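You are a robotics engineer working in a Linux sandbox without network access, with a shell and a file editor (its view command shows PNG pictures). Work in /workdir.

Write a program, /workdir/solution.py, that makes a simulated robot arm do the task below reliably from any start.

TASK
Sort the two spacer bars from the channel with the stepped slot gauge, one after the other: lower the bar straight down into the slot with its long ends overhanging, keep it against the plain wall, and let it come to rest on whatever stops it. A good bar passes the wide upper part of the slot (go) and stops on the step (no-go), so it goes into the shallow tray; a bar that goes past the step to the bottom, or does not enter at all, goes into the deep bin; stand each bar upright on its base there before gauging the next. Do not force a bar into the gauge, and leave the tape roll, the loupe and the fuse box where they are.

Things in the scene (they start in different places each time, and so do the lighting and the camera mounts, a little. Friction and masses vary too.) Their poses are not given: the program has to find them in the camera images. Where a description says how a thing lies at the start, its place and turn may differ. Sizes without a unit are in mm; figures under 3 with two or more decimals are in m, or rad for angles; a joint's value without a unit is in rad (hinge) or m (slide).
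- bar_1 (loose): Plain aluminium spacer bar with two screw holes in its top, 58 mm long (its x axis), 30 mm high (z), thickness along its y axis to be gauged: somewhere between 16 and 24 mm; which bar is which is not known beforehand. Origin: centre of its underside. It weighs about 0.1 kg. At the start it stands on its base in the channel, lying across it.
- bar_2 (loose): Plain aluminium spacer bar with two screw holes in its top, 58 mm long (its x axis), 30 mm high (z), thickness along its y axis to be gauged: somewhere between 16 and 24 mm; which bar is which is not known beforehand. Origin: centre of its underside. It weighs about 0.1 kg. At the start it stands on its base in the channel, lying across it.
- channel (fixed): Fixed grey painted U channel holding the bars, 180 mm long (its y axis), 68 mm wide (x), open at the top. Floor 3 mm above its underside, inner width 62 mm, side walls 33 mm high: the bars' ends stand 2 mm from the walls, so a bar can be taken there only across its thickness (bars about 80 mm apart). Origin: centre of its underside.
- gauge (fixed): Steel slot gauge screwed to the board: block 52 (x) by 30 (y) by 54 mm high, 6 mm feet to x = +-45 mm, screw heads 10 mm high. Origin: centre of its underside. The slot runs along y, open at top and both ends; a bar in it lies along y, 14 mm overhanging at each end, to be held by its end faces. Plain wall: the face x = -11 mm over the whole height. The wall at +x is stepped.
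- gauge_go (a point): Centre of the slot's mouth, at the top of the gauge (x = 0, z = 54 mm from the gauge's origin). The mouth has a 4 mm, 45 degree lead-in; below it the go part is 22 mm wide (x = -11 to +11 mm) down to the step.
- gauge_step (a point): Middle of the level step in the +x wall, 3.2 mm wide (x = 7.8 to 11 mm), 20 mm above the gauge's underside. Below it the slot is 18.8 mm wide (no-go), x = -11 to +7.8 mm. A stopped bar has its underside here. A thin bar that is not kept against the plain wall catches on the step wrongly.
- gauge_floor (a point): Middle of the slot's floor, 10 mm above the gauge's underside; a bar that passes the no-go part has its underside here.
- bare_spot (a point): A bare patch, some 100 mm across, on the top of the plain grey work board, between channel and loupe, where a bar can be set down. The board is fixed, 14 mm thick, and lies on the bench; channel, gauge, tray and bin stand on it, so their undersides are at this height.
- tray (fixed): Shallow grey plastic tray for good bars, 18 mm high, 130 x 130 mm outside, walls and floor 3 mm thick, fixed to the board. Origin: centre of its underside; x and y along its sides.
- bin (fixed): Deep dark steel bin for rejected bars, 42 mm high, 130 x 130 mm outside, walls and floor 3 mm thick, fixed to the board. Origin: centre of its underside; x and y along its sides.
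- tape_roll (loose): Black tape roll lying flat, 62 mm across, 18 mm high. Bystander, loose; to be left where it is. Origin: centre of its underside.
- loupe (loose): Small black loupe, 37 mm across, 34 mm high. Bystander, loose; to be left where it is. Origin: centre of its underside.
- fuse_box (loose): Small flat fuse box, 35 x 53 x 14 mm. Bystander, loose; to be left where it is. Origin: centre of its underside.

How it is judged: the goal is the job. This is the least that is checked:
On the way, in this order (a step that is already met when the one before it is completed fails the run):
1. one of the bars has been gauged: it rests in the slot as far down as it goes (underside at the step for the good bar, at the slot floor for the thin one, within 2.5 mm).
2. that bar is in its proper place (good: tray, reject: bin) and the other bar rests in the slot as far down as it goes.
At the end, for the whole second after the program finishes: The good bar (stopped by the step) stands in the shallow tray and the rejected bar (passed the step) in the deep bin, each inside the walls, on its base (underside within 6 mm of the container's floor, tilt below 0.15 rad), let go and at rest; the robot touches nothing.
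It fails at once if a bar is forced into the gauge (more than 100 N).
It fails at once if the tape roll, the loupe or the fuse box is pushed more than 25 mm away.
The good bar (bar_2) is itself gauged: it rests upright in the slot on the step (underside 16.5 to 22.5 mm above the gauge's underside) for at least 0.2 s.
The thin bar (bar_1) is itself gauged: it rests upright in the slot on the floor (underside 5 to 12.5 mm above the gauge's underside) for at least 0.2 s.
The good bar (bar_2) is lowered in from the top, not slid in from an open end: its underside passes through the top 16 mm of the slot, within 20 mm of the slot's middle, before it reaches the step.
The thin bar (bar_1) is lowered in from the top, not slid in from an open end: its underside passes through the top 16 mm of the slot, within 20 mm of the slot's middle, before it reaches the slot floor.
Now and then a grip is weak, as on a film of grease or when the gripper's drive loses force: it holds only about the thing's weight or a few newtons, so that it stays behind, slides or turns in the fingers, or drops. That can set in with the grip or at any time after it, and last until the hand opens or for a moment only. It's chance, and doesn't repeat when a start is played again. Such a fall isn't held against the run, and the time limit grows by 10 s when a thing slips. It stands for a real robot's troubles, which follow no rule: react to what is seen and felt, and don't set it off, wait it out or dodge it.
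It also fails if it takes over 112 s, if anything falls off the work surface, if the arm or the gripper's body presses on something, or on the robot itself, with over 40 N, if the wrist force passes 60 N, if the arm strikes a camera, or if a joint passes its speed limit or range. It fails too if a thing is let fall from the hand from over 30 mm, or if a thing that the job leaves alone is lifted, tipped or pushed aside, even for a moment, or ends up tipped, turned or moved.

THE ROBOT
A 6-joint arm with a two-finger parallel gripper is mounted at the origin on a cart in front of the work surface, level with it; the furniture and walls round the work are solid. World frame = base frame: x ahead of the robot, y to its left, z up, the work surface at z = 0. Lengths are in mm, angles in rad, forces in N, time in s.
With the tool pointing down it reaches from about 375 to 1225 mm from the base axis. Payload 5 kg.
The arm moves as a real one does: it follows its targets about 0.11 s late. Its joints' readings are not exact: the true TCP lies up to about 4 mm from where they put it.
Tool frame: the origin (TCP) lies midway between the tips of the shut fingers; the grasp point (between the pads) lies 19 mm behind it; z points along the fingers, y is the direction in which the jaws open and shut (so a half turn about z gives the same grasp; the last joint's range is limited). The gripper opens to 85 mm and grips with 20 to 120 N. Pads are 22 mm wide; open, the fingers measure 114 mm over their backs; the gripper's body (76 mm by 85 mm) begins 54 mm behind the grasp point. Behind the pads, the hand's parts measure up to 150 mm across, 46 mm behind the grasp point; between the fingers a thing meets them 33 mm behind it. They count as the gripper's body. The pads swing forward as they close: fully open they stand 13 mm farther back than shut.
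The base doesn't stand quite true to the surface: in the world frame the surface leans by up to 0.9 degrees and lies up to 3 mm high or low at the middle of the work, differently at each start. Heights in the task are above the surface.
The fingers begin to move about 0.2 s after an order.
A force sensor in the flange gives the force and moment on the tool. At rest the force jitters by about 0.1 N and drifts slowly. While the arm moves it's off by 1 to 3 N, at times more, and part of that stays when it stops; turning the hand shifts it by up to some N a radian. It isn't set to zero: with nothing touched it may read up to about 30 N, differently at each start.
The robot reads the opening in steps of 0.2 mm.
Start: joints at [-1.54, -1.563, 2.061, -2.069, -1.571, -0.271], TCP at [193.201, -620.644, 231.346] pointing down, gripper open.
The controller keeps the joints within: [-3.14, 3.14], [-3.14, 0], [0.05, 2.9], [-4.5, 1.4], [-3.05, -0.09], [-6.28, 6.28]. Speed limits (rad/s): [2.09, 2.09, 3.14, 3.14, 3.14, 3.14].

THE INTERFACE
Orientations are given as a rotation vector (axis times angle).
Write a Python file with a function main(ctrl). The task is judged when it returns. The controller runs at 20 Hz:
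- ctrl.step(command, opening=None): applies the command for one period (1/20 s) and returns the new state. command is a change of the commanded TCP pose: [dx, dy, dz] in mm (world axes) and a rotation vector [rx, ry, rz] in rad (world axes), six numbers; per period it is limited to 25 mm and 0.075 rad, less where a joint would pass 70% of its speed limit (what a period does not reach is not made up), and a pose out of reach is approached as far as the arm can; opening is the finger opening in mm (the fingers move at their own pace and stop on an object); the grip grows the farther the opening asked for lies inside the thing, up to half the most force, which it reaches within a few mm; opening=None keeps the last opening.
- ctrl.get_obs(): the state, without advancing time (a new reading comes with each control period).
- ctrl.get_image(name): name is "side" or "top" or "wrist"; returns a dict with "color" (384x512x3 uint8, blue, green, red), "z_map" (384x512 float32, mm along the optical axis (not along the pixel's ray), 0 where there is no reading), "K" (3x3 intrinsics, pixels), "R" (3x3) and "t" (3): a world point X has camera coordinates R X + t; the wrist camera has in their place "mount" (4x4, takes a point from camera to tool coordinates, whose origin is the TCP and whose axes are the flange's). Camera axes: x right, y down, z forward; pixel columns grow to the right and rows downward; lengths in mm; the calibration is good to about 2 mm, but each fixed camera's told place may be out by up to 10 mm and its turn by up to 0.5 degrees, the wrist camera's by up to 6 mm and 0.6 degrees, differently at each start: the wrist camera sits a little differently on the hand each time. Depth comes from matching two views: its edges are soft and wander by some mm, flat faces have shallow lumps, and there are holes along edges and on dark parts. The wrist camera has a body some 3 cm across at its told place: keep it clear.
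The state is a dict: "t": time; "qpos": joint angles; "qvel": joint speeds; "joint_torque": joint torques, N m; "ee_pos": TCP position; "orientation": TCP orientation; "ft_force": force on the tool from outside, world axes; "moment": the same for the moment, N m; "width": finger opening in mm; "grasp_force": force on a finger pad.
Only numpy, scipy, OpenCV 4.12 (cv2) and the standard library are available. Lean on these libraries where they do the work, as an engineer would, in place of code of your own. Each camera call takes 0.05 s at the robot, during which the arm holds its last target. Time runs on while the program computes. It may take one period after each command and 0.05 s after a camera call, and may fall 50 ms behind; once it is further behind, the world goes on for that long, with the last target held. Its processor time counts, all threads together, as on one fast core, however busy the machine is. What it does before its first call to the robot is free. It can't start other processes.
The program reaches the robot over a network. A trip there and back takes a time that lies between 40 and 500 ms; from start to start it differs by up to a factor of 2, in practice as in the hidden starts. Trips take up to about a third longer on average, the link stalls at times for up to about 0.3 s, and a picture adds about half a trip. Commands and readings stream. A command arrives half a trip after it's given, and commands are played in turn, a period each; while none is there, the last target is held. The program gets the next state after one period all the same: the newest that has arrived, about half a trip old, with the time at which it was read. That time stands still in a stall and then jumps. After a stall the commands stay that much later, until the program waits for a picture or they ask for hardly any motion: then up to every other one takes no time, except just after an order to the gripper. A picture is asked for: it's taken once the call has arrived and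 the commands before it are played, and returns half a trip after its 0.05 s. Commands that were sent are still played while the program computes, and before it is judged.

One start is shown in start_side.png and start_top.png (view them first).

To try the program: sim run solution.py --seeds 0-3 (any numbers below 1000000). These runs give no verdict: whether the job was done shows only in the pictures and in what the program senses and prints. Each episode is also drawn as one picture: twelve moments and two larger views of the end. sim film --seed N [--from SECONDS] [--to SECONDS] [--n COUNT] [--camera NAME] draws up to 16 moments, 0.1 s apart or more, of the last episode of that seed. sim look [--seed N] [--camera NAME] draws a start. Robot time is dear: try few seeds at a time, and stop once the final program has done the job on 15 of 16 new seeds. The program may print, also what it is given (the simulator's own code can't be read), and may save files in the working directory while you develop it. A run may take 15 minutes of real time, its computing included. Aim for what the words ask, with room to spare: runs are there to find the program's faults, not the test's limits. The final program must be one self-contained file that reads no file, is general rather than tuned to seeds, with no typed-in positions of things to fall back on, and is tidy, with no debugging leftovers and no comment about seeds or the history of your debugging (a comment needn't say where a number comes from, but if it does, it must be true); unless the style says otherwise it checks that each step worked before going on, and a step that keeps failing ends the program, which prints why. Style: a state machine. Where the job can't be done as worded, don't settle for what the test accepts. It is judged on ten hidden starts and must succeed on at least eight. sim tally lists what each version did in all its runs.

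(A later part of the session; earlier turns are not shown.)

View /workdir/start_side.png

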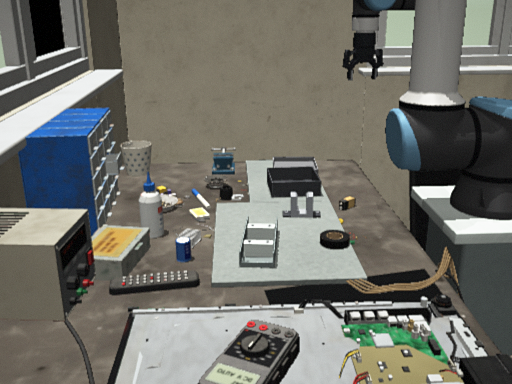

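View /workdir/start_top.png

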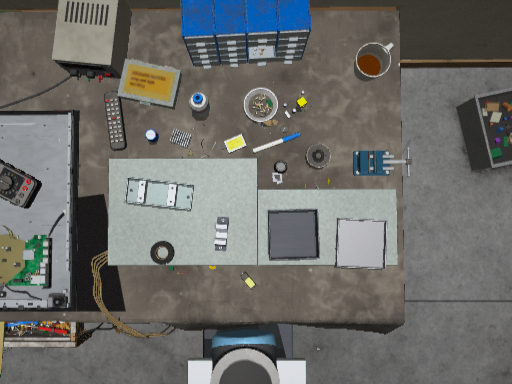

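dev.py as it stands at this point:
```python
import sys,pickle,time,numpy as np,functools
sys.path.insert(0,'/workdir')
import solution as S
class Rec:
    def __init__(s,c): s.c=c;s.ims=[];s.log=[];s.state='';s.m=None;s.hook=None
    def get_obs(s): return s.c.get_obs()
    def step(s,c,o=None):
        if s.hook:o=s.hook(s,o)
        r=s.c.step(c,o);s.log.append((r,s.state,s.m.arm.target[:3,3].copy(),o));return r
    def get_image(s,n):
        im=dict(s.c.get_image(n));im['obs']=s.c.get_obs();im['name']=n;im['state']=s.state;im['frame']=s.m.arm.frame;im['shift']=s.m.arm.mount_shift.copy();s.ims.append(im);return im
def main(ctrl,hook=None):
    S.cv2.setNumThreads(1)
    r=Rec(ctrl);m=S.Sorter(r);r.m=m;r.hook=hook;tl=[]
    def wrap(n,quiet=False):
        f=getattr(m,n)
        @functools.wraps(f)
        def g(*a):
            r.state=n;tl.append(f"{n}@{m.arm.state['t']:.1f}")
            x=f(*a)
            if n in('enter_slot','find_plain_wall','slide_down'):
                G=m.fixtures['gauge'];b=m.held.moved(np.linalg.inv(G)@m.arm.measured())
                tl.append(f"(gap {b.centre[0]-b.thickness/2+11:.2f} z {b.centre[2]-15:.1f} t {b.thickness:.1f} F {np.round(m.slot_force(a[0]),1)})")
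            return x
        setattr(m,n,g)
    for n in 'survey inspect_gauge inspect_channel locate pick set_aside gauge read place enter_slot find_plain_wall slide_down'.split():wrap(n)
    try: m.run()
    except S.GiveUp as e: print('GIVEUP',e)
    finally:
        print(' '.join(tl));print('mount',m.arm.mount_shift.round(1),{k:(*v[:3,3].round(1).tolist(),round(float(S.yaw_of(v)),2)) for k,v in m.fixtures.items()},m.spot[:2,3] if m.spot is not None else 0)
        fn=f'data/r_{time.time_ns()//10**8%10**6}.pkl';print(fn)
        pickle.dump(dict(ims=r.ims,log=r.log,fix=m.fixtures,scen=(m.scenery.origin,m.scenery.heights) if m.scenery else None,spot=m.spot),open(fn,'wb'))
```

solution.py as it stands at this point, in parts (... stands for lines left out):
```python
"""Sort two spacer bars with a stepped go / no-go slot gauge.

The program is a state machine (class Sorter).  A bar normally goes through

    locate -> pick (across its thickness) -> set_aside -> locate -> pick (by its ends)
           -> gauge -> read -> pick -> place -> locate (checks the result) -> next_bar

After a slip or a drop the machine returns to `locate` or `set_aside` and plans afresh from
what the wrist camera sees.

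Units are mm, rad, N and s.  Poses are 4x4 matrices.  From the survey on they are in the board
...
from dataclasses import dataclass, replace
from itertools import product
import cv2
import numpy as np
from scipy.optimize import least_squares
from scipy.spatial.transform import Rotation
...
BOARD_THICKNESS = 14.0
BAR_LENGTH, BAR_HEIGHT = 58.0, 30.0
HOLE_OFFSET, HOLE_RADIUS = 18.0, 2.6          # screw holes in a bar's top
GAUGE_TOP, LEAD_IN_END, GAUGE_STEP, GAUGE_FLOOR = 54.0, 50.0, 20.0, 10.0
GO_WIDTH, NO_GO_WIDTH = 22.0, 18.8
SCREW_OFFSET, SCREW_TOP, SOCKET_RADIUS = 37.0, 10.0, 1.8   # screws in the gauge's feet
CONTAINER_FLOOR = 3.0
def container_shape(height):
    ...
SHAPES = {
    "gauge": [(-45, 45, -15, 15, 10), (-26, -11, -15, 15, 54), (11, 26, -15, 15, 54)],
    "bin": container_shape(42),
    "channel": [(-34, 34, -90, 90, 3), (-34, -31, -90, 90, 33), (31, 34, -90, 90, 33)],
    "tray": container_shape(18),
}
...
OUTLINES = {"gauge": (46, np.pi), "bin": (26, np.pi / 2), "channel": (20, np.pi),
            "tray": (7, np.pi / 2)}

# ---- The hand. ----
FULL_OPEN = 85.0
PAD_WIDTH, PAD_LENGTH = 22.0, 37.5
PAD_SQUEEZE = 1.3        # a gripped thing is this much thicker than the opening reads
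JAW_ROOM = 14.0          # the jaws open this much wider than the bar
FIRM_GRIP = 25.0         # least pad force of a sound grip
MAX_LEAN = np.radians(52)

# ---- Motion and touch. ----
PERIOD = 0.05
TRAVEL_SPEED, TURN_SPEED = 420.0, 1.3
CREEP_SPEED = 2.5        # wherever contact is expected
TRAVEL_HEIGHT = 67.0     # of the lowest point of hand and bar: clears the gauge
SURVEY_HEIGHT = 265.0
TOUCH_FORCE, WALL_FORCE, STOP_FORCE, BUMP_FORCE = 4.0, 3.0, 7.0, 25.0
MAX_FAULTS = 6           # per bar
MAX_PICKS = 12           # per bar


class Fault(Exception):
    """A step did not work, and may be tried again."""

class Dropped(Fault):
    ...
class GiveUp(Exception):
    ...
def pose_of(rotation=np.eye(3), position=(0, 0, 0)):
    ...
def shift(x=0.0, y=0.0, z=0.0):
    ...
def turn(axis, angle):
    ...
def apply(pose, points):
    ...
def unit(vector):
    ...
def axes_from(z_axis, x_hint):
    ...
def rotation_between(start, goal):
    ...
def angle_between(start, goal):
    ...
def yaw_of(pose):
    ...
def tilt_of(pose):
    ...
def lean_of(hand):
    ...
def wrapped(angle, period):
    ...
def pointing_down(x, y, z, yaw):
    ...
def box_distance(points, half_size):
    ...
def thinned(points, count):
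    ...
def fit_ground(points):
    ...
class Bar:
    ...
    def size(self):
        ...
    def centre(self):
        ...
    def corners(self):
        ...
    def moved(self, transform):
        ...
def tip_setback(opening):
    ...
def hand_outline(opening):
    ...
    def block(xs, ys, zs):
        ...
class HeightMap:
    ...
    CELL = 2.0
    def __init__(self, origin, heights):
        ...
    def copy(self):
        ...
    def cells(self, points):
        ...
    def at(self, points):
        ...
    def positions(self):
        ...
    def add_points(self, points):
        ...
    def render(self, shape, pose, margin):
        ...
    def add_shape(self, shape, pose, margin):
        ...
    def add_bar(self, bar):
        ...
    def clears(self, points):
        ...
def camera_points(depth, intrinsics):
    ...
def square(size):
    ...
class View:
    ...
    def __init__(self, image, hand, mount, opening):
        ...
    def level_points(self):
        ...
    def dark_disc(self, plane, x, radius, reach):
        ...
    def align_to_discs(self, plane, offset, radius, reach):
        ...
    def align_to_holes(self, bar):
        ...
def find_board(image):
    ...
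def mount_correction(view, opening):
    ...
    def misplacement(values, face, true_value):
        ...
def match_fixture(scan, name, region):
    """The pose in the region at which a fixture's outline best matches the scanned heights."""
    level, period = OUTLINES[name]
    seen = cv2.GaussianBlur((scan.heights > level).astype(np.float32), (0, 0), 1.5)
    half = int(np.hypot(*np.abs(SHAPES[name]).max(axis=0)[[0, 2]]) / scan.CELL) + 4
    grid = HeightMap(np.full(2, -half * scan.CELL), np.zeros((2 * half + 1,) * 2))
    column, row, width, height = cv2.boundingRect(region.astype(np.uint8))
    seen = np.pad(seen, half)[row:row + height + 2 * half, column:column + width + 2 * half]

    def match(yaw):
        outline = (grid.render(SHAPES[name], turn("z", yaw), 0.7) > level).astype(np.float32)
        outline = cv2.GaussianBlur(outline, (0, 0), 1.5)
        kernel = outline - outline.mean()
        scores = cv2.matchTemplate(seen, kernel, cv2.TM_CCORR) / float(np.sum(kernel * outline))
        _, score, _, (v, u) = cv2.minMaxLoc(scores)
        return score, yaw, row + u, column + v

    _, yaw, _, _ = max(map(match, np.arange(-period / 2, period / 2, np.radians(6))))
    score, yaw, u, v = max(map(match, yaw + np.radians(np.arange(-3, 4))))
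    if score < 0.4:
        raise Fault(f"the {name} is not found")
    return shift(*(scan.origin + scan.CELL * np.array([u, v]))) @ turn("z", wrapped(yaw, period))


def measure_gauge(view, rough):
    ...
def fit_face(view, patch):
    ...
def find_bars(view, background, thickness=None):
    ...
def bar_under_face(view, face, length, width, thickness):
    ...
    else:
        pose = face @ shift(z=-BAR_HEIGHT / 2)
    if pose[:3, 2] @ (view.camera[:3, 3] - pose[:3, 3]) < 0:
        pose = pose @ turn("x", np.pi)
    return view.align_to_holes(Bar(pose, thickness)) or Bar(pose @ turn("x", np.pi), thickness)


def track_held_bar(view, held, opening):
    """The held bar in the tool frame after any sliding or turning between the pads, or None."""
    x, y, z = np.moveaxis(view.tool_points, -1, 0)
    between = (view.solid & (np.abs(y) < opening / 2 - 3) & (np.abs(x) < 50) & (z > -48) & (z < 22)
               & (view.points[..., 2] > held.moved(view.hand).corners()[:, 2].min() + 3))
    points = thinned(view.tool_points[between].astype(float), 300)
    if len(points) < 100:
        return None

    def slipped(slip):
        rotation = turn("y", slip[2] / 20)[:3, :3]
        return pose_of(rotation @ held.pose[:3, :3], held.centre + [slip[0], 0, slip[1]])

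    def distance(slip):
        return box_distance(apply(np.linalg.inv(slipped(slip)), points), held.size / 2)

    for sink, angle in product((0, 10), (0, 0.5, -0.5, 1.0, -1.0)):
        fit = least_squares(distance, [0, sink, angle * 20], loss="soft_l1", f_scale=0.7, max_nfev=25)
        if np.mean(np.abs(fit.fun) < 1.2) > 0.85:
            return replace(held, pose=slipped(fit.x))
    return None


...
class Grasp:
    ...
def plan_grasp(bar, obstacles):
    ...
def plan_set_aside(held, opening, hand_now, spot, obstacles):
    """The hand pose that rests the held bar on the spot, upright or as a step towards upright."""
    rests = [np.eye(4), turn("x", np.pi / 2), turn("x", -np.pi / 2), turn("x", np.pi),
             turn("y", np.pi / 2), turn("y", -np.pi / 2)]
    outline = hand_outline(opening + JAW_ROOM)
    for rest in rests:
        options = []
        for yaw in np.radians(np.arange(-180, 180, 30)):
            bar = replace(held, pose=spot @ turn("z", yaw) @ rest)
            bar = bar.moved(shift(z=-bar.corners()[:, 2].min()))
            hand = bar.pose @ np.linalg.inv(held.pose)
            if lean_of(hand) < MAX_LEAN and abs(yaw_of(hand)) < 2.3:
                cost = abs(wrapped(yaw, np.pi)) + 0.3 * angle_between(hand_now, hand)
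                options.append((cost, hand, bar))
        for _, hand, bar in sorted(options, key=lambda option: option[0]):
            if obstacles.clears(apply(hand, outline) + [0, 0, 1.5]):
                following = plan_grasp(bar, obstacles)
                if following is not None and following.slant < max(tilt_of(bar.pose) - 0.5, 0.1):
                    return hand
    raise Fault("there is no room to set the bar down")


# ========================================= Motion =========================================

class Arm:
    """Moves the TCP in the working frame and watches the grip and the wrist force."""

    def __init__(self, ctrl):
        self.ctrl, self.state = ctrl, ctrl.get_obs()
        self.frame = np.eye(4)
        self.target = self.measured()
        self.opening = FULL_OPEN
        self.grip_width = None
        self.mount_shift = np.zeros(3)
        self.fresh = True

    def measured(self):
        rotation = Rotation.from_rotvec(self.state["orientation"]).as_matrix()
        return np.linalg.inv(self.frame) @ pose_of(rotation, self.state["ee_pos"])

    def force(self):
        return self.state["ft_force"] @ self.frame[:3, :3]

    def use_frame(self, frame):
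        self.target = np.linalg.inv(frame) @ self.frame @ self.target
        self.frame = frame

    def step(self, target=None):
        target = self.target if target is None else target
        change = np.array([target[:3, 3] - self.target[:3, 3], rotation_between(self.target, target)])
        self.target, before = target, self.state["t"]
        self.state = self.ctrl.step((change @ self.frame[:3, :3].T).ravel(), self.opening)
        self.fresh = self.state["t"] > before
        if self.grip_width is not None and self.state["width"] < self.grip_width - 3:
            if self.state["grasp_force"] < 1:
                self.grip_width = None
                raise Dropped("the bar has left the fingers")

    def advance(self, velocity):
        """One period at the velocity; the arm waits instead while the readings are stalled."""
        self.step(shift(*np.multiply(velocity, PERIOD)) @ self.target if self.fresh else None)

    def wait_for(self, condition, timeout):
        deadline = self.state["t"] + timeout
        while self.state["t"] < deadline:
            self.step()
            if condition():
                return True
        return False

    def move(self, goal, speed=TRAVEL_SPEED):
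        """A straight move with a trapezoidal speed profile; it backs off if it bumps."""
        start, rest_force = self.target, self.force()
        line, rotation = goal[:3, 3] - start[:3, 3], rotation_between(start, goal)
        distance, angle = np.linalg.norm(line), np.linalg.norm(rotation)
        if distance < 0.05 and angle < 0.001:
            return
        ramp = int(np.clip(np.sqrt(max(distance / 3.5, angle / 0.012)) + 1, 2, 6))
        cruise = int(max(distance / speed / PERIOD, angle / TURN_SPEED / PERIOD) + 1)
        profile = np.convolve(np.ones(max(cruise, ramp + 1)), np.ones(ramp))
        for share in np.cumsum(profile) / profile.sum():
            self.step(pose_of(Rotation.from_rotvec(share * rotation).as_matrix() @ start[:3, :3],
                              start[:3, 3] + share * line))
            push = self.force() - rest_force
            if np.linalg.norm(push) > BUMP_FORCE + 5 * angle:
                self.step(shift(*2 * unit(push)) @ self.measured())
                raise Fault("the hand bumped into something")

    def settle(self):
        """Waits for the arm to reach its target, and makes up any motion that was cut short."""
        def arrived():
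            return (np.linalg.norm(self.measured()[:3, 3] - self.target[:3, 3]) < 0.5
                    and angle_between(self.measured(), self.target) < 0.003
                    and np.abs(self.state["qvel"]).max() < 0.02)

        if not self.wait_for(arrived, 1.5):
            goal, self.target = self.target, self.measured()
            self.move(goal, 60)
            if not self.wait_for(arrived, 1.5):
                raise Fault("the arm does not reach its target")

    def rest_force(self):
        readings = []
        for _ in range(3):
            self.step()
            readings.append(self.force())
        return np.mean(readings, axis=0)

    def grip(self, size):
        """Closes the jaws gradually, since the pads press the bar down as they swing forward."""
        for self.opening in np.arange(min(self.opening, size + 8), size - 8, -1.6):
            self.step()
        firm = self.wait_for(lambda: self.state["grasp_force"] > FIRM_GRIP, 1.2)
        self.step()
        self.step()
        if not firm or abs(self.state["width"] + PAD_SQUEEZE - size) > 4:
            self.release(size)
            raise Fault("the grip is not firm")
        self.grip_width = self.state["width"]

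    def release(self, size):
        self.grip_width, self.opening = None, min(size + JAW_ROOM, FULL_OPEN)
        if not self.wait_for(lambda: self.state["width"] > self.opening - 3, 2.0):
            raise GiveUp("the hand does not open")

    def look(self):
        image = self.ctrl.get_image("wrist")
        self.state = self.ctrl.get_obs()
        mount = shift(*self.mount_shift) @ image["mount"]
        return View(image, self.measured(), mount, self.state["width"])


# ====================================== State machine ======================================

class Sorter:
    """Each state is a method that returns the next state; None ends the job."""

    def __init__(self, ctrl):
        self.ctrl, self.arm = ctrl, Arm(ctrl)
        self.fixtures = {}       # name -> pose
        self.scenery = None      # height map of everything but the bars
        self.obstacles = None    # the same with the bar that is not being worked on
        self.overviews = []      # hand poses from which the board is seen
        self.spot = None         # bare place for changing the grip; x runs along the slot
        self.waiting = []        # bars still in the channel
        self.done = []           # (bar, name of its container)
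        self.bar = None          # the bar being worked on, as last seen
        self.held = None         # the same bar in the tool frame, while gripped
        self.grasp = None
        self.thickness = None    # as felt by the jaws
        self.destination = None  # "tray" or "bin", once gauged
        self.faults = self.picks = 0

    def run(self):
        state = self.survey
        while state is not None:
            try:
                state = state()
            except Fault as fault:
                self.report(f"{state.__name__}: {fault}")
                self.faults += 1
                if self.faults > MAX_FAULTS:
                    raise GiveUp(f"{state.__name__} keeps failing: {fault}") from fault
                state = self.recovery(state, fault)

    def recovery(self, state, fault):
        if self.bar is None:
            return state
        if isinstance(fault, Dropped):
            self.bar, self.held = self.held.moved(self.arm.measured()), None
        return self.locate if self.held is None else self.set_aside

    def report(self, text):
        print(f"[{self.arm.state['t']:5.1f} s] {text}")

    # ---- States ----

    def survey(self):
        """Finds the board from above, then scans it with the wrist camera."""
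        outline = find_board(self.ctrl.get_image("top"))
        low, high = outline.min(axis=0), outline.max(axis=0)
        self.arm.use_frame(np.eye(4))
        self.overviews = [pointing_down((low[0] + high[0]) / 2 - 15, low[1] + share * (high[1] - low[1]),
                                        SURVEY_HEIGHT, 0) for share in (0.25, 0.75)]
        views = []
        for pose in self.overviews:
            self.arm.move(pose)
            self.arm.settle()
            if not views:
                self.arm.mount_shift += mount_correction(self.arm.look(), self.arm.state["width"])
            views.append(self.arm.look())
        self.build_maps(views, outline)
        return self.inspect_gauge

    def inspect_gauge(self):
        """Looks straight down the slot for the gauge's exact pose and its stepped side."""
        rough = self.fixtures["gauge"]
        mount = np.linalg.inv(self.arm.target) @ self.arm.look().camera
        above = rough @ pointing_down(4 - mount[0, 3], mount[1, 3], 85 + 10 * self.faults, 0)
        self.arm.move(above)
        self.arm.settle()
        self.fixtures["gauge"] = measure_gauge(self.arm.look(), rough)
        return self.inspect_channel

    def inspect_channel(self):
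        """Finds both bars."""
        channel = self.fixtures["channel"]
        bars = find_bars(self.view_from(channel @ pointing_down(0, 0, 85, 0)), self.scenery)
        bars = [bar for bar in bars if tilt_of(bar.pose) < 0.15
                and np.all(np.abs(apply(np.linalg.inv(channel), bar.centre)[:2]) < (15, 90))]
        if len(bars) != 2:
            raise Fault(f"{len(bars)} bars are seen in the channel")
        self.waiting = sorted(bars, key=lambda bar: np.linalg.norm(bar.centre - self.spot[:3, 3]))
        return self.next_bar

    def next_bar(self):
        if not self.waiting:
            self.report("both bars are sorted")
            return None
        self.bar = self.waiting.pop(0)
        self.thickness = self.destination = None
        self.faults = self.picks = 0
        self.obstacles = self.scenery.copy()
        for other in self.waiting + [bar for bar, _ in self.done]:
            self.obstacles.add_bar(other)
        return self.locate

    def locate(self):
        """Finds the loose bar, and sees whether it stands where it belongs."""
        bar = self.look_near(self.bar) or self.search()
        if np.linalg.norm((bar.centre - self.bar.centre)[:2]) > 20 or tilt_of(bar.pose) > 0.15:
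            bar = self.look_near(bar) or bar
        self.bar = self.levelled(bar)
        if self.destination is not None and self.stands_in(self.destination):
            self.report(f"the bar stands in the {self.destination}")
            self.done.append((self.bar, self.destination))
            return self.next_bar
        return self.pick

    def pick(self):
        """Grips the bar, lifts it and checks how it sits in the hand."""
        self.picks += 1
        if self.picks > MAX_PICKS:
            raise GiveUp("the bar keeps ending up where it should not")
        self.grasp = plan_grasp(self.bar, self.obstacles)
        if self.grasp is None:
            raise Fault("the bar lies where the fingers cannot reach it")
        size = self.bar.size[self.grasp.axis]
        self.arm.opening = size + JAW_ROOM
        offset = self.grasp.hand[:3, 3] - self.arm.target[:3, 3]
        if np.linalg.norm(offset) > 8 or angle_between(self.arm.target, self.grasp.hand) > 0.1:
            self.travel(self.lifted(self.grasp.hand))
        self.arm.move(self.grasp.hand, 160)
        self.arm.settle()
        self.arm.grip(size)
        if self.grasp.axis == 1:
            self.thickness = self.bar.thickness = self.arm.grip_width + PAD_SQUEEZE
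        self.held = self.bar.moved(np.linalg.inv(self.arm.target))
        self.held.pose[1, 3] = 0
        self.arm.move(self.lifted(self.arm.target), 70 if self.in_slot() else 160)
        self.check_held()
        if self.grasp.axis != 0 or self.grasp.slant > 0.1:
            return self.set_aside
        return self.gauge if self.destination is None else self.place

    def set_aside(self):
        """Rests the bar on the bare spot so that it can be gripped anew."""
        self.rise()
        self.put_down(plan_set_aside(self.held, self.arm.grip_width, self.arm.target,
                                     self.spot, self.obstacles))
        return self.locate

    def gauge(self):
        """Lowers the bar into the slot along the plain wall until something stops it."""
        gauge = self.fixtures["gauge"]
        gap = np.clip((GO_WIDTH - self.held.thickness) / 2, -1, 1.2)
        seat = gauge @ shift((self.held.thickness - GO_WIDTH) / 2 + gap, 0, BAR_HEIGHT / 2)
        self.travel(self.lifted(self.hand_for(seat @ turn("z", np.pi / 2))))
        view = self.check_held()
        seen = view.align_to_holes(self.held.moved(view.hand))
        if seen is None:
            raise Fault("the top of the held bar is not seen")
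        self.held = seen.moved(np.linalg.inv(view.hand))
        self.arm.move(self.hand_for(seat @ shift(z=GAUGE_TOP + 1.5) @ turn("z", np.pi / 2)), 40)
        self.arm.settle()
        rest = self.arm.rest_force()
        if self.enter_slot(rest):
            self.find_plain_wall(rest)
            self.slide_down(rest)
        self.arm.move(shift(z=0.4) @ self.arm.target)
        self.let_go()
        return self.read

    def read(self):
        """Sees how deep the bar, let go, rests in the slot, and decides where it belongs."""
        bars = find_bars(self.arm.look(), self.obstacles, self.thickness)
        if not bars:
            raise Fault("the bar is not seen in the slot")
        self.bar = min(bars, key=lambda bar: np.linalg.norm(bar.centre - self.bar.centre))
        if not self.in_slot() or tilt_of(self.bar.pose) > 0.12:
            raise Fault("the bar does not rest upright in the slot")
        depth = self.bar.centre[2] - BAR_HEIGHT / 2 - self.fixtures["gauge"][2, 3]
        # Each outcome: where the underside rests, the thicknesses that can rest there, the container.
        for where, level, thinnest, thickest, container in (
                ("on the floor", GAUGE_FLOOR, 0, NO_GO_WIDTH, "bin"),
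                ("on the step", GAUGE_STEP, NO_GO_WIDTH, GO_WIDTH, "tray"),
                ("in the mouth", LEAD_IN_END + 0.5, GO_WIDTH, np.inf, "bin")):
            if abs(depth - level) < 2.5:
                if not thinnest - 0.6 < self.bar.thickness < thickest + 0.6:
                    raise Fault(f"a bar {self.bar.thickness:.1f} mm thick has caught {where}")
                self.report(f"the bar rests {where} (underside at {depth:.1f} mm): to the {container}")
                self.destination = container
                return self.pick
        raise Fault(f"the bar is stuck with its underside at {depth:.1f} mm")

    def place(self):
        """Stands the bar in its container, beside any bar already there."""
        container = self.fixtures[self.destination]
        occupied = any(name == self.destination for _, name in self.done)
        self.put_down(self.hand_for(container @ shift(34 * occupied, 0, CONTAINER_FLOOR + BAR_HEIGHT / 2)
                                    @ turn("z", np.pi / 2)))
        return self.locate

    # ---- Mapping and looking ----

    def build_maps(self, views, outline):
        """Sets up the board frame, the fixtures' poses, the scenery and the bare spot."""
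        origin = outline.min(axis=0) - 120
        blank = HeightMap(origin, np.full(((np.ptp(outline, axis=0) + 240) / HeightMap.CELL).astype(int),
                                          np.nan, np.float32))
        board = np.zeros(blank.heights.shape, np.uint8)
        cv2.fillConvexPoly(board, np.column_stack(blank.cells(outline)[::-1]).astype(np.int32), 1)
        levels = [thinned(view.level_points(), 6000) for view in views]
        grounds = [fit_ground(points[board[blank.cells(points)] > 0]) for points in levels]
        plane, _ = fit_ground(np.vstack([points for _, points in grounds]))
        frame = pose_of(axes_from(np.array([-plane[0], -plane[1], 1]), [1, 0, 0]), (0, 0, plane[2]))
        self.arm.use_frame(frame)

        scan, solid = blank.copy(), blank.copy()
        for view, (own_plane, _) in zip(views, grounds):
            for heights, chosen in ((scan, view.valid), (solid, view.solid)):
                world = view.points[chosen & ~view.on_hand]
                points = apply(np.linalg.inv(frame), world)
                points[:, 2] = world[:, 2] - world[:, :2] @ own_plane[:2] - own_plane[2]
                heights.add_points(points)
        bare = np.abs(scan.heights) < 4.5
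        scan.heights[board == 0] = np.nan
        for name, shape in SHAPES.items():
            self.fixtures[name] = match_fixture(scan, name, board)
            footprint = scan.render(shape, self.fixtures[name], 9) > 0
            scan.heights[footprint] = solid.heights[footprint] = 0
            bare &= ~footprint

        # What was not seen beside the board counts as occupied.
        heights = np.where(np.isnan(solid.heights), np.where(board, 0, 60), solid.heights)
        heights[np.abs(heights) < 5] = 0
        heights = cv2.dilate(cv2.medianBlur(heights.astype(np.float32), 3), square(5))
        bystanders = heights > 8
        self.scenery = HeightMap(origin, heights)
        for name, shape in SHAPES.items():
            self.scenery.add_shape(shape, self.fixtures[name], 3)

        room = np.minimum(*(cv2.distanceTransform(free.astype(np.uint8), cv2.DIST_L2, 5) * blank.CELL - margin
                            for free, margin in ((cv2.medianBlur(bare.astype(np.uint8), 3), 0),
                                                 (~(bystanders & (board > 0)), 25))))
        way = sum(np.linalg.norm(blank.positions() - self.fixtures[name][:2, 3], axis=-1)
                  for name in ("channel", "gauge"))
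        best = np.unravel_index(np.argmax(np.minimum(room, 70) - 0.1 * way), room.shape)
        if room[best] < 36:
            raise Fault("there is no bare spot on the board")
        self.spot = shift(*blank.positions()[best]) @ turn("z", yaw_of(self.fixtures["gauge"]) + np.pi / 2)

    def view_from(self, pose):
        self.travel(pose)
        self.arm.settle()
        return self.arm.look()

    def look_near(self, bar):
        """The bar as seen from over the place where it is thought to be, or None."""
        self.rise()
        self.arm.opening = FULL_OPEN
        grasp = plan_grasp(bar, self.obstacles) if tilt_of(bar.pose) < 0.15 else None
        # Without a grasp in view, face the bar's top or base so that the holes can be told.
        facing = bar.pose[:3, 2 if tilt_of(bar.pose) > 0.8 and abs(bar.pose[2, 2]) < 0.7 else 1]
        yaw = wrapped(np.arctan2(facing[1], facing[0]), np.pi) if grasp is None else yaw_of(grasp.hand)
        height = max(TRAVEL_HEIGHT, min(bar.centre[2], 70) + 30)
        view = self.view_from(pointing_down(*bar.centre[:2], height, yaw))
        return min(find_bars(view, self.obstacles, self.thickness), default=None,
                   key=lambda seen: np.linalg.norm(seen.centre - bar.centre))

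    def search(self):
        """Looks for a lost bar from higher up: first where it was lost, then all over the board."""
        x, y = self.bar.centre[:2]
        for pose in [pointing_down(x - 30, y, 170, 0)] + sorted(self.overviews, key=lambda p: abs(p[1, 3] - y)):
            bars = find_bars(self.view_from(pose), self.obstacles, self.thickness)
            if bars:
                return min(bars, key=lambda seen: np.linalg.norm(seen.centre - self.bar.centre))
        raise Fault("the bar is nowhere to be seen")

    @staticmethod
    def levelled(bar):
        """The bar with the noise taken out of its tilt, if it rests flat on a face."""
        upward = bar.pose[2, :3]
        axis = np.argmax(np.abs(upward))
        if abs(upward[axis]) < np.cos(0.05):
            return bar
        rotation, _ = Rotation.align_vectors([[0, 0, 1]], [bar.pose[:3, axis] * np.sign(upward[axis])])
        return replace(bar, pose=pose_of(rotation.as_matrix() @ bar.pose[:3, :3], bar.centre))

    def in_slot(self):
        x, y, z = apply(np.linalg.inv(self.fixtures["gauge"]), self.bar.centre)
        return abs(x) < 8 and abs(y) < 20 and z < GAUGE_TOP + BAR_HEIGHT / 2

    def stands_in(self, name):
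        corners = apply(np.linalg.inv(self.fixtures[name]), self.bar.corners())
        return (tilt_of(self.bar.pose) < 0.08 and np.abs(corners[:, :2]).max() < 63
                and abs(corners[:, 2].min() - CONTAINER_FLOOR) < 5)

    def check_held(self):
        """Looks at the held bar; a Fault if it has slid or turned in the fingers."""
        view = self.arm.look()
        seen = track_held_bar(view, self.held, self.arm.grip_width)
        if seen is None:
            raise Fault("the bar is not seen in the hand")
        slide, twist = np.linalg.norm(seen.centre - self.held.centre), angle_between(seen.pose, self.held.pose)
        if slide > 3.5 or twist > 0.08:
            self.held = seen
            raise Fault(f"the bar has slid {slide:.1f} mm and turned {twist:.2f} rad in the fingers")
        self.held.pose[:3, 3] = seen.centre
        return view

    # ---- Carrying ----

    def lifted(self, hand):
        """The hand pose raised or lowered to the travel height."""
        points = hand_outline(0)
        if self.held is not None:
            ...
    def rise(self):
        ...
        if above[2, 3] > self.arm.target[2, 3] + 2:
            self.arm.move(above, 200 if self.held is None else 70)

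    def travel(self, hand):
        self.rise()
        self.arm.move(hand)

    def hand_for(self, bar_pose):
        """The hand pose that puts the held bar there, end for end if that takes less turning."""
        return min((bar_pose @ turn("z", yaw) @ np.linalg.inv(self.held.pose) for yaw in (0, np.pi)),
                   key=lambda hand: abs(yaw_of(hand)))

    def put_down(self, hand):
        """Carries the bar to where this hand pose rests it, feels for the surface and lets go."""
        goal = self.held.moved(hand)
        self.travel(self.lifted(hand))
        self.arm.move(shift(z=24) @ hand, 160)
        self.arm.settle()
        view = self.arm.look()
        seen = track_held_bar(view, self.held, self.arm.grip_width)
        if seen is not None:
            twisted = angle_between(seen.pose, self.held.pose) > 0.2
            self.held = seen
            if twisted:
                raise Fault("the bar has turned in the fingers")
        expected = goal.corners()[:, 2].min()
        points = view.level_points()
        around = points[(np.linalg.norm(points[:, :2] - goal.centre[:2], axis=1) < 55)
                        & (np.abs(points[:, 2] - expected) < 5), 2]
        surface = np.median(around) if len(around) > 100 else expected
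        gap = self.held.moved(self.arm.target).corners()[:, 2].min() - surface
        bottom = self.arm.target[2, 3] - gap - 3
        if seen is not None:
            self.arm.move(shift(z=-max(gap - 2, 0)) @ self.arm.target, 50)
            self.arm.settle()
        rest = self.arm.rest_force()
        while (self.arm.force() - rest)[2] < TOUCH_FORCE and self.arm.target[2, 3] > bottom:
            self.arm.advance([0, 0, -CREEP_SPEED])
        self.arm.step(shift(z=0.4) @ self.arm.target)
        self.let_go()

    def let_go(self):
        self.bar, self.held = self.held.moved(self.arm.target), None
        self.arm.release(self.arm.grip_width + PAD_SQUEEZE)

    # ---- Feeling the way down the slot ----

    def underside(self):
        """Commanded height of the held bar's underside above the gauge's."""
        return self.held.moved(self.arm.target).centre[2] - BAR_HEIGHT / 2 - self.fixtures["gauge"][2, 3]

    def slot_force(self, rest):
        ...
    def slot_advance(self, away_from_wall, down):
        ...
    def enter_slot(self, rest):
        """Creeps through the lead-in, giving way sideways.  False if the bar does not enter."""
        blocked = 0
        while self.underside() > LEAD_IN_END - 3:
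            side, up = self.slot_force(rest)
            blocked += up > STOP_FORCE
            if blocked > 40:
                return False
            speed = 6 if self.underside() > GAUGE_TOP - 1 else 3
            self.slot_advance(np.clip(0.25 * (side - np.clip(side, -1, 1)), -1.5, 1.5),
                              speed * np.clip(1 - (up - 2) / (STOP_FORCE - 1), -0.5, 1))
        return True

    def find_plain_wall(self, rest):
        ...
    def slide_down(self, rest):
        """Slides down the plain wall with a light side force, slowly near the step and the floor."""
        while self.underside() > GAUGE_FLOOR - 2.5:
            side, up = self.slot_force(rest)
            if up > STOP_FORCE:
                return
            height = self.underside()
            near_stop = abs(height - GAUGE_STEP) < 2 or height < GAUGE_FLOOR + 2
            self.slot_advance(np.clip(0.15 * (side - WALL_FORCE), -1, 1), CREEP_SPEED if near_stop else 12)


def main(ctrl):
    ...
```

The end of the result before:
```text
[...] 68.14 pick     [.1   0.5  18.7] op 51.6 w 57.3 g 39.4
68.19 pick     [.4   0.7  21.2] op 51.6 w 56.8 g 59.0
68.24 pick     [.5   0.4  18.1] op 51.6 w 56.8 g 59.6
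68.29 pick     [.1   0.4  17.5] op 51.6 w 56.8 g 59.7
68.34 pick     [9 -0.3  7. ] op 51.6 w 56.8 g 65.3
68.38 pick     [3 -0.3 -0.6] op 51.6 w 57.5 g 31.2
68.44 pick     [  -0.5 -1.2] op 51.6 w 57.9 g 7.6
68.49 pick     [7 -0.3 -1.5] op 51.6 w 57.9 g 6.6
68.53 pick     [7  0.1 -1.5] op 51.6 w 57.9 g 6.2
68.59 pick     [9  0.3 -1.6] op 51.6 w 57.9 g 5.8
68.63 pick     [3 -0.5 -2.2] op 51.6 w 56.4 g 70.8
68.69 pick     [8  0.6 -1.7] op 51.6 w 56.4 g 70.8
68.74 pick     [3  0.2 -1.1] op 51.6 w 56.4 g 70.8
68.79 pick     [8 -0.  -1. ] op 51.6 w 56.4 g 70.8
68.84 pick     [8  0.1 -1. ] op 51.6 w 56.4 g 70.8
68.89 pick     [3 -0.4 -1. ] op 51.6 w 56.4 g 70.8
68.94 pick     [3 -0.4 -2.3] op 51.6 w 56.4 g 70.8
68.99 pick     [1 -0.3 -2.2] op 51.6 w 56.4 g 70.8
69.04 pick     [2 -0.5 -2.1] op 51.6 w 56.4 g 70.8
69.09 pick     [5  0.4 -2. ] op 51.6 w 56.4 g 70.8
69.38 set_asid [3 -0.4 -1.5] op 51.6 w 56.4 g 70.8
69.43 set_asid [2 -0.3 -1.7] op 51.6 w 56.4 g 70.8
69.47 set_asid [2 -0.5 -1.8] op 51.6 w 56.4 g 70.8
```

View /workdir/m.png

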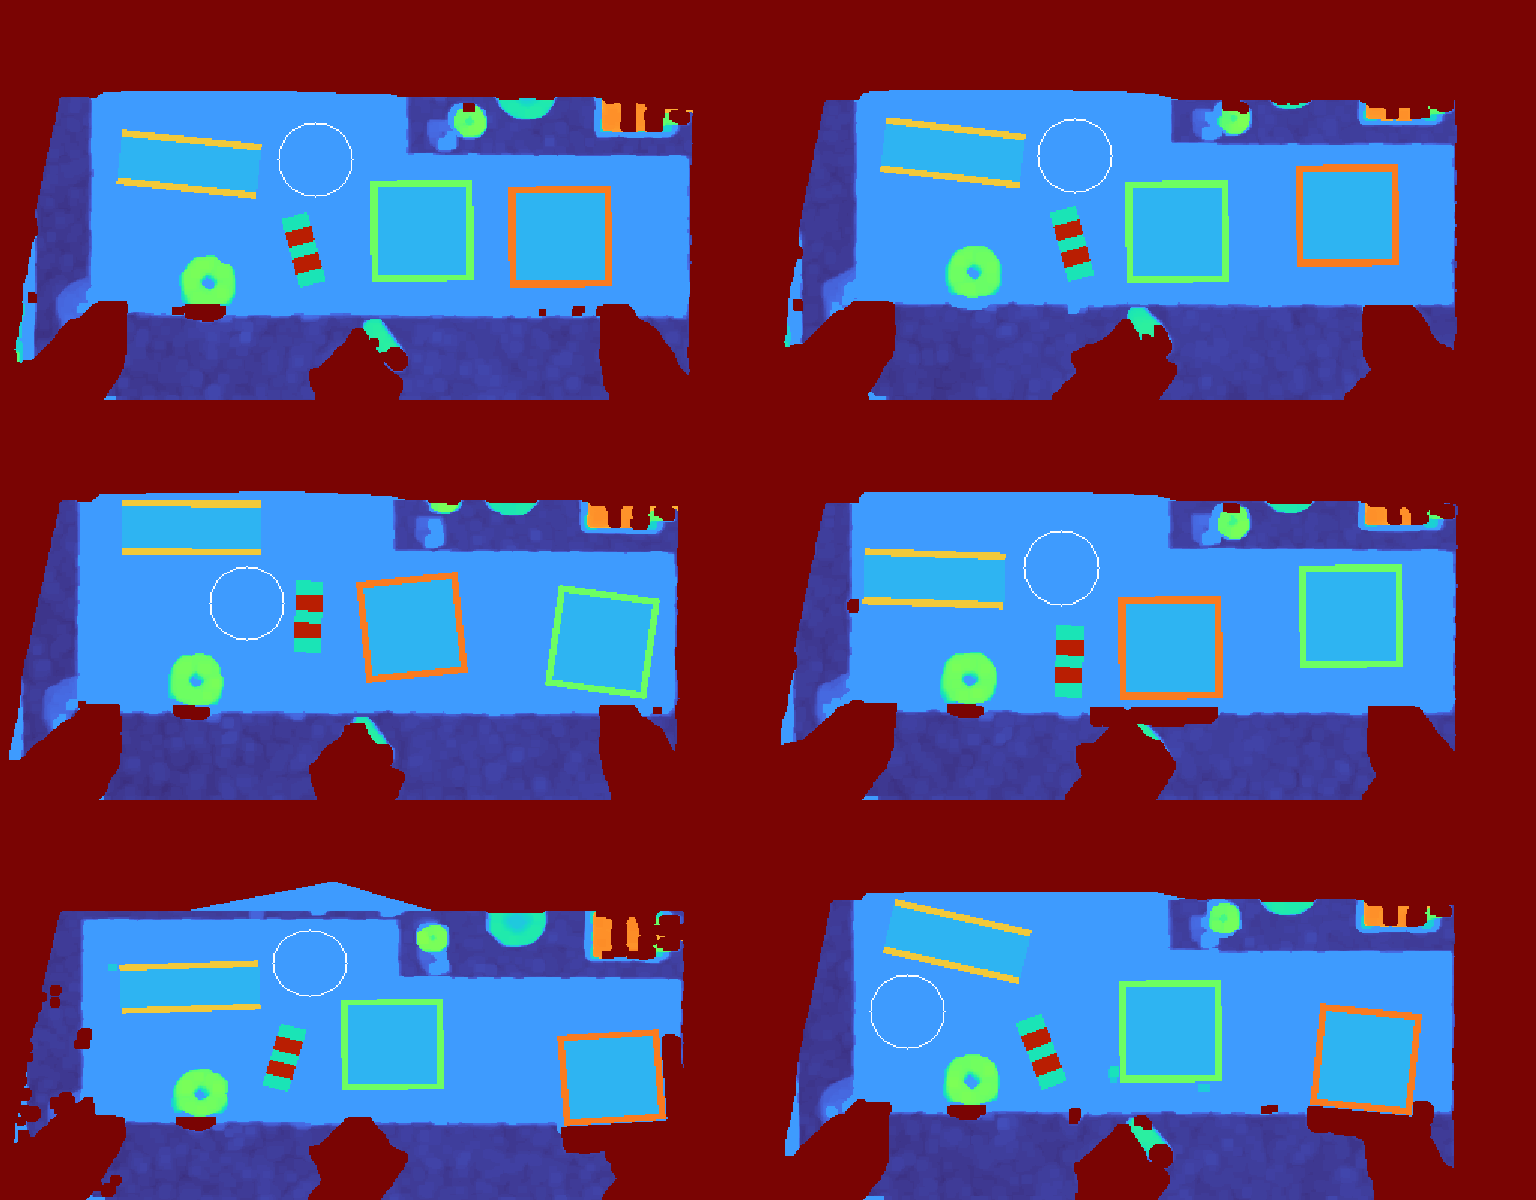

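```bash
cd /workdir; python3 - <<'E'
s=open('solution.py').read()
def rep(a,b):
    global s
    assert s.count(a)==1,(s.count(a),a)
    s=s.replace(a,b)
def between(a,b,new):
    global s
    i=s.index(a);j=s.index(b,i);s=s[:i]+new+s[j:]
between('    locate -> pick','Units are','''    locate -> pick (across its thickness) -> check_grip -> set_aside
           -> locate -> pick (by its ends) -> check_grip -> gauge -> read
           -> pick -> check_grip -> place -> locate (checks the result) -> next_bar

A slip leads back to `check_grip` and a drop to `locate`; both plan afresh from what the wrist
camera sees.

''')
rep('''MAX_LEAN =''','''SLIP_FORCE = 3.5         # the pad force changes by more than this when the bar slides
MAX_LEAN =''')
rep("SURVEY_HEIGHT = 265.0","SURVEY_HEIGHT = 280.0\nHOVER_GAP = 16.0         # a bar is looked at this far above the surface it is put on")
rep("4.0, 3.0, 7.0, 25.0","4.0, 3.0, 5.0, 28.0")
rep("MAX_FAULTS = 6 ","MAX_FAULTS = 8 ")
rep("/ 2 - 15, low","/ 2 - 5, low")
between("        scores = cv2.matchTemplate(seen","    if score < 0.4",'''        _, peak, _, (v, u) = cv2.minMaxLoc(cv2.matchTemplate(seen, kernel, cv2.TM_CCORR))
        norm = np.linalg.norm(kernel)
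        return peak / norm, peak / norm ** 2, yaw, row + u, column + v

    yaw = max(map(match, np.arange(-period / 2, period / 2, np.radians(6))))[2]
    _, share_seen, yaw, u, v = max(map(match, yaw + np.radians(np.arange(-3, 4))))
''')
rep("if score < 0.4","if share_seen < 0.4")
between("def track_held_bar","    points = thinned(view.tool_points[between]",'''def track_held_bar(view, held, opening, background):
    """The held bar in the tool frame after any sliding or turning between the pads, or None."""
    x, y, z = np.moveaxis(view.tool_points, -1, 0)
    between = (view.solid & (np.abs(y) < opening / 2 - 3) & (np.abs(x) < 50) & (z > -48) & (z < 30)
               & (view.points[..., 2] > background.at(view.points) + 5))
''')
rep('''class Arm:
''','''def approach_speed(gap, top_speed):
    """Slows to a creep as the gap closes, since a touch is only answered after the link's delay."""
    return np.clip(1.6 * gap - 0.5, CREEP_SPEED, top_speed)


class Arm:
''')
rep('''        self.grip_width = None
        self.mount_shift''','''        self.grip_width = None               # while a bar is held
        self.grip_force = None               # pad force when the held bar was last seen
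        self.free_force = self.force()       # wrist force with nothing touched
        self.mount_shift''')
between("        if self.grip_width is not None and self.state","    def advance",'''        self.watch_grip()

    def watch_grip(self):
        width, force = self.state["width"], self.state["grasp_force"]
        if self.grip_width is not None and width < self.grip_width - 3 and force < 1:
            self.grip_width = self.grip_force = None
            raise Dropped("the bar has left the fingers")
        if self.grip_force is not None and abs(force - self.grip_force) > SLIP_FORCE:
            self.grip_force = None
            # The bar may hang lower now: take back the descent that is still under way.
            self.step(shift(z=np.clip(self.measured()[2, 3] - self.target[2, 3], 0, 10)) @ self.target)
            raise Fault("the bar slips in the fingers")

    def load(self):
        return np.linalg.norm(self.force() - self.free_force)

''')
rep("start, rest_force = self.target, self.force()","start, limit = self.target, max(BUMP_FORCE, self.load() + 10)")
between("            push = self.force() - rest_force","    def settle",'''            if self.load() > limit:
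                self.step(shift(*2 * unit(self.force() - self.free_force)) @ self.measured())
                raise Fault("the hand bumped into something")

''')
between("    def settle","    def rest_force",'''    def settle(self):
        """Waits for the arm to come to rest at its target."""
        def arrived():
            return (np.linalg.norm(self.measured()[:3, 3] - self.target[:3, 3]) < 0.6
                    and angle_between(self.measured(), self.target) < 0.003
                    and np.abs(self.state["qvel"]).max() < 0.02)

        if not self.wait_for(lambda: arrived() or self.load() > BUMP_FORCE, 2.0):
            if self.load() < BUMP_FORCE / 2:
                self.target = self.measured()    # the controller has cut a command short
            raise Fault("the arm does not reach its target")
        if self.load() > BUMP_FORCE:
            self.step(shift(*2 * unit(self.force() - self.free_force)) @ self.target)
            raise Fault("the hand presses on something")

''')
rep("self.grip_width, self.opening = None, min(size + JAW_ROOM, FULL_OPEN)","self.grip_width = self.grip_force = None\n        self.opening = min(size + JAW_ROOM, FULL_OPEN)")
rep('''    def look(self):
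''','''    def look(self):
        if self.grip_width is not None:
            self.grip_force = self.state["grasp_force"]
''')
rep("return self.locate if self.held is None else self.set_aside","return self.locate if self.held is None else self.check_grip")
rep('''            views.append(self.arm.look())
        self.build_maps(views, outline)
''','''            views.append(self.arm.look())
        self.build_maps(views, outline)
        self.arm.free_force = self.arm.force()
''')
rep('"""Grips the bar, lifts it and checks how it sits in the hand."""','"""Grips the bar and lifts it."""')
between("        self.check_held()\n        if self.grasp.axis","    def set_aside",'''        return self.check_grip

    def check_grip(self):
        """Sees how the bar sits in the hand, and decides where it goes next."""
        if self.arm.grip_force is None and self.faults:
            self.arm.settle()
        seen = self.track(self.arm.look())
        firm = self.arm.state["grasp_force"] > FIRM_GRIP
        if not (seen and self.sits_square()):
            return self.set_aside
        if self.destination is not None:
            return self.place
        return self.gauge if firm else self.set_aside

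''')
rep('''        self.rise()
        self.put_down(plan''','''        self.put_down(plan''')
between("        view = self.check_held()\n","        self.held = seen.moved(np.linalg.inv(view.hand))",'''        view = self.arm.look()
        if not (self.track(view) and self.sits_square()):
            return self.set_aside
        seen = view.align_to_holes(self.held.moved(view.hand))
        if seen is None:
            self.report("the top of the held bar is not seen")
            return self.set_aside
''')
rep('''        self.arm.move(shift(z=0.4) @ self.arm.target)
        self.let_go()''','''        self.let_go()''')
rep('''        self.arm.step(shift(z=0.4) @ self.arm.target)
        self.let_go()''','''        self.let_go()''')
rep('''    def let_go(self):
''','''    def let_go(self):
        """Takes the load off the resting bar and opens the hand."""
        self.arm.grip_force = None
        self.arm.step(shift(z=0.6) @ self.arm.target)
''')
between("    def check_held","    # ---- Carrying",'''    def track(self, view):
        """Updates the held bar's place in the hand from a view.  False if it is not seen."""
        seen = track_held_bar(view, self.held, self.arm.grip_width, self.obstacles)
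        if seen is None:
            self.report("the held bar is not seen")
            return False
        if angle_between(seen.pose, self.held.pose) < 0.035:     # within the camera's noise
            seen.pose[:3, :3] = self.held.pose[:3, :3]
        self.held = seen
        return True

    def sits_square(self):
        """Whether the bar is held upright by its ends, well inside the pads."""
        x, _, z = self.held.centre
        bite = BAR_HEIGHT / 2 - z - tip_setback(BAR_LENGTH)
        return self.grasp.axis == 0 and lean_of(self.held.pose) < 0.12 and abs(x) < 6 and 9 < bite < 25

''')
between("        goal = self.held.moved(hand)","        self.let_go()\n\n    def let_go",'''        goal = self.held.moved(hand)
        hover = shift(z=HOVER_GAP) @ hand
        if not self.is_over(hand):
            self.travel(self.lifted(hand))
        self.arm.move(hover, 160)
        self.arm.settle()
        rest = self.arm.force()
        view = self.arm.look()
        seen = self.track(view)
        if angle_between(self.held.moved(hand).pose, goal.pose) > 0.15:
            raise Fault("the bar has turned in the fingers")
        expected = goal.corners()[:, 2].min()
        points = view.level_points()
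        around = points[(np.linalg.norm(points[:, :2] - goal.centre[:2], axis=1) < 55)
                        & (np.abs(points[:, 2] - expected) < 5), 2]
        surface = np.median(around) if len(around) > 100 else expected
        while (self.arm.force() - rest)[2] < TOUCH_FORCE:
            gap = self.held.moved(self.arm.target).corners()[:, 2].min() - surface
            if gap < -3:
                self.report("the surface is not felt where it is seen")
                break
            self.arm.advance([0, 0, -approach_speed(gap, 20 if seen else 5)])
''')
rep('''    def hand_for(self''','''    def is_over(self, hand):
        """Whether the hand can go to this pose without travelling."""
        return (np.linalg.norm((hand - self.arm.target)[:2, 3]) < 8
                and angle_between(self.arm.target, hand) < 0.12)

    def hand_for(self''')
between("        offset = self.grasp.hand[:3, 3]","            self.travel(self.lifted(self.grasp.hand))","        if not self.is_over(self.grasp.hand):\n")
between("            height = self.underside()\n","\n\ndef main",'''            stop = GAUGE_STEP if self.underside() > GAUGE_STEP - 2 else GAUGE_FLOOR
            self.slot_advance(np.clip(0.15 * (side - WALL_FORCE), -1, 1),
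                              approach_speed(self.underside() - stop, 15))
''')
rep("np.clip(1 - (up - 2) / (STOP_FORCE - 1), -0.5, 1)","np.clip((STOP_FORCE + 2 - up) / STOP_FORCE, -0.5, 1)")
rep("np.where(board, 0, 60)","np.where(cv2.dilate(board, square(25)), 0, 60)")
rep("# What was not seen beside the board counts as occupied.","# Away from the board, what was not seen counts as occupied.")
rep("(board > 0)), 25)","(board > 0)), 40)")
rep("if self.arm.grip_force is None and self.faults:\n            self.arm.settle()","if self.faults:\n            self.arm.settle()")
open('solution.py','w').write(s)
E
sed -i 's/locate pick set_aside/locate pick check_grip set_aside/' dev.py
cat > dev_topple.py <<'E'
# Test harness: lays each bar down wrongly once, to exercise the recovery.
import sys,numpy as np
sys.path.insert(0,'/workdir')
import solution as S, dev
def main(ctrl):
    orig=S.Sorter.gauge;n=[0]
    def gauge(self):
        n[0]+=1
        if n[0]>1:return orig(self)
        a=SIGN*np.radians(48)
        bar=S.Bar(self.spot@S.turn('z',YAW)@S.turn('x',a),self.held.thickness);bar=bar.moved(S.shift(z=-bar.corners()[:,2].min()))
        self.put_down(self.hand_for(bar.pose));self.bar=S.Bar(self.spot@S.shift(z=15),bar.thickness)
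        return self.locate
    S.Sorter.gauge=gauge
    dev.main(ctrl)
SIGN=1;YAW=1.0
E
sim run dev_topple.py --seeds 9-10
```

```text
seed 9: stopped at 112.01 s: out of time (112.01 s, 0.22 s of it while the program computed)
  peaks (forces smoothed over 0.04 s; joint_speed as a share of its limit): {'wrist_N': 9.89, 'joint_speed': 0.68}
  printed:
    survey@0.0 inspect_gauge@4.5 inspect_channel@6.4 locate@7.8 pick@8.8 check_grip@11.1 set_aside@11.3 locate@16.9 pick@19.5 check_grip@21.9 gauge@22.2 locate@27.8 pick@31.9 check_grip@35.3 set_aside@35.6 locate@42.7 pick@47.4 check_grip@50.7 set_aside@51.0 locate@56.3 pick@59.4 check_grip@62.8 set_aside@63.0 locate@67.5 pick@70.2 check_grip@73.5 set_aside@73.8 locate@78.1 pick@81.0 check_grip@84.3 set_aside@84.6 locate@89.1 pick@92.0 check_grip@95.4 set_aside@95.6 locate@99.9 pick@102.8 check_grip@106.1 set_aside@106.4 locate@110.8
    mount [ 1.  -3.7  1.5] {'gauge': (467.3, 76.7, -0.4, -0.11), 'bin': (529.9, -243.1, 0.0, 0.09), 'channel': (585.9, 198.9, 0.0, 0.12), 'tray': (533.9, -75.1, 0.0, -0.05)} [639.92755127  46.85266113]
    data/r_154102.pkl
seed 10: ran (110.82 s, 0.42 s of it while the program computed)
  peaks (forces smoothed over 0.04 s; joint_speed as a share of its limit): {'wrist_N': 22.42, 'joint_speed': 0.5}
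  printed:
    [ 50.5 s] gauge: the bar slips in the fingers
    [ 61.9 s] the bar rests on the step (underside at 19.4 mm): to the tray
    [ 71.0 s] the bar stands in the tray
    [100.1 s] the bar rests on the floor (underside at 9.9 mm): to the bin
    [109.3 s] the bar stands in the bin
    [109.3 s] both bars are sorted
    survey@0.0 inspect_gauge@4.9 inspect_channel@7.2 locate@8.6 pick@9.7 check_grip@12.1 set_aside@12.4 locate@18.2 pick@21.0 check_grip@23.5 gauge@23.8 locate@29.4 pick@33.8 check_grip@39.0 set_aside@39.4 locate@45.3 pick@47.6 check_grip@50.1 gauge@50.4 check_grip@50.5 gauge@51.3 enter_slot@53.7 (gap 0.73 z 47.8 t 20.4 F [0.5 0.5]) find_plain_wall@56.1 (gap -0.60 z 46.9 t 20.4 F [ 1.6 -0.1]) slide_down@57.6 (gap -0.53 z 19.8 t 20.4 F [-0.2  5.8]) read@61.6 pick@61.9 check_grip@64.3 place@65.0 locate@69.8 locate@71.0 pick@72.9 check_grip@75.3 set_aside@75.6 locate@81.2 pick@84.0 check_grip@86.4 gauge@86.8 enter_slot@88.6 (gap 1.12 z 47.8 t 17.3 F [-0.5 -0.3]) find_plain_wall@91.0 (gap -0.63 z 47.0 t 17.3 F [ 1.9 -1. ]) slide_down@92.9 (gap -0.59 z 9.8 t 17.3 F [-2.3 10.6]) read@99.7 pick@100.1 check_grip@102.4 place@102.7 locate@108.0
    mount [ 4.9  2.9 -3.6] {'gauge': (535.2, 55.3, 0.6, -0.21), 'bin': (519.7, -322.4, 0.0, 0.02), 'channel': (611.7, 199.6, 0.0, -0.23), 'tray': (513.7, -120.4, 0.0, -0.07)} [641.70263672  39.61914062]
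    data/r_153921.pkl
seed 9 drawn, picture: /workdir/pics/film_12_9.png
seed 10 drawn, picture: /workdir/pics/film_12_10.png
2 run
```

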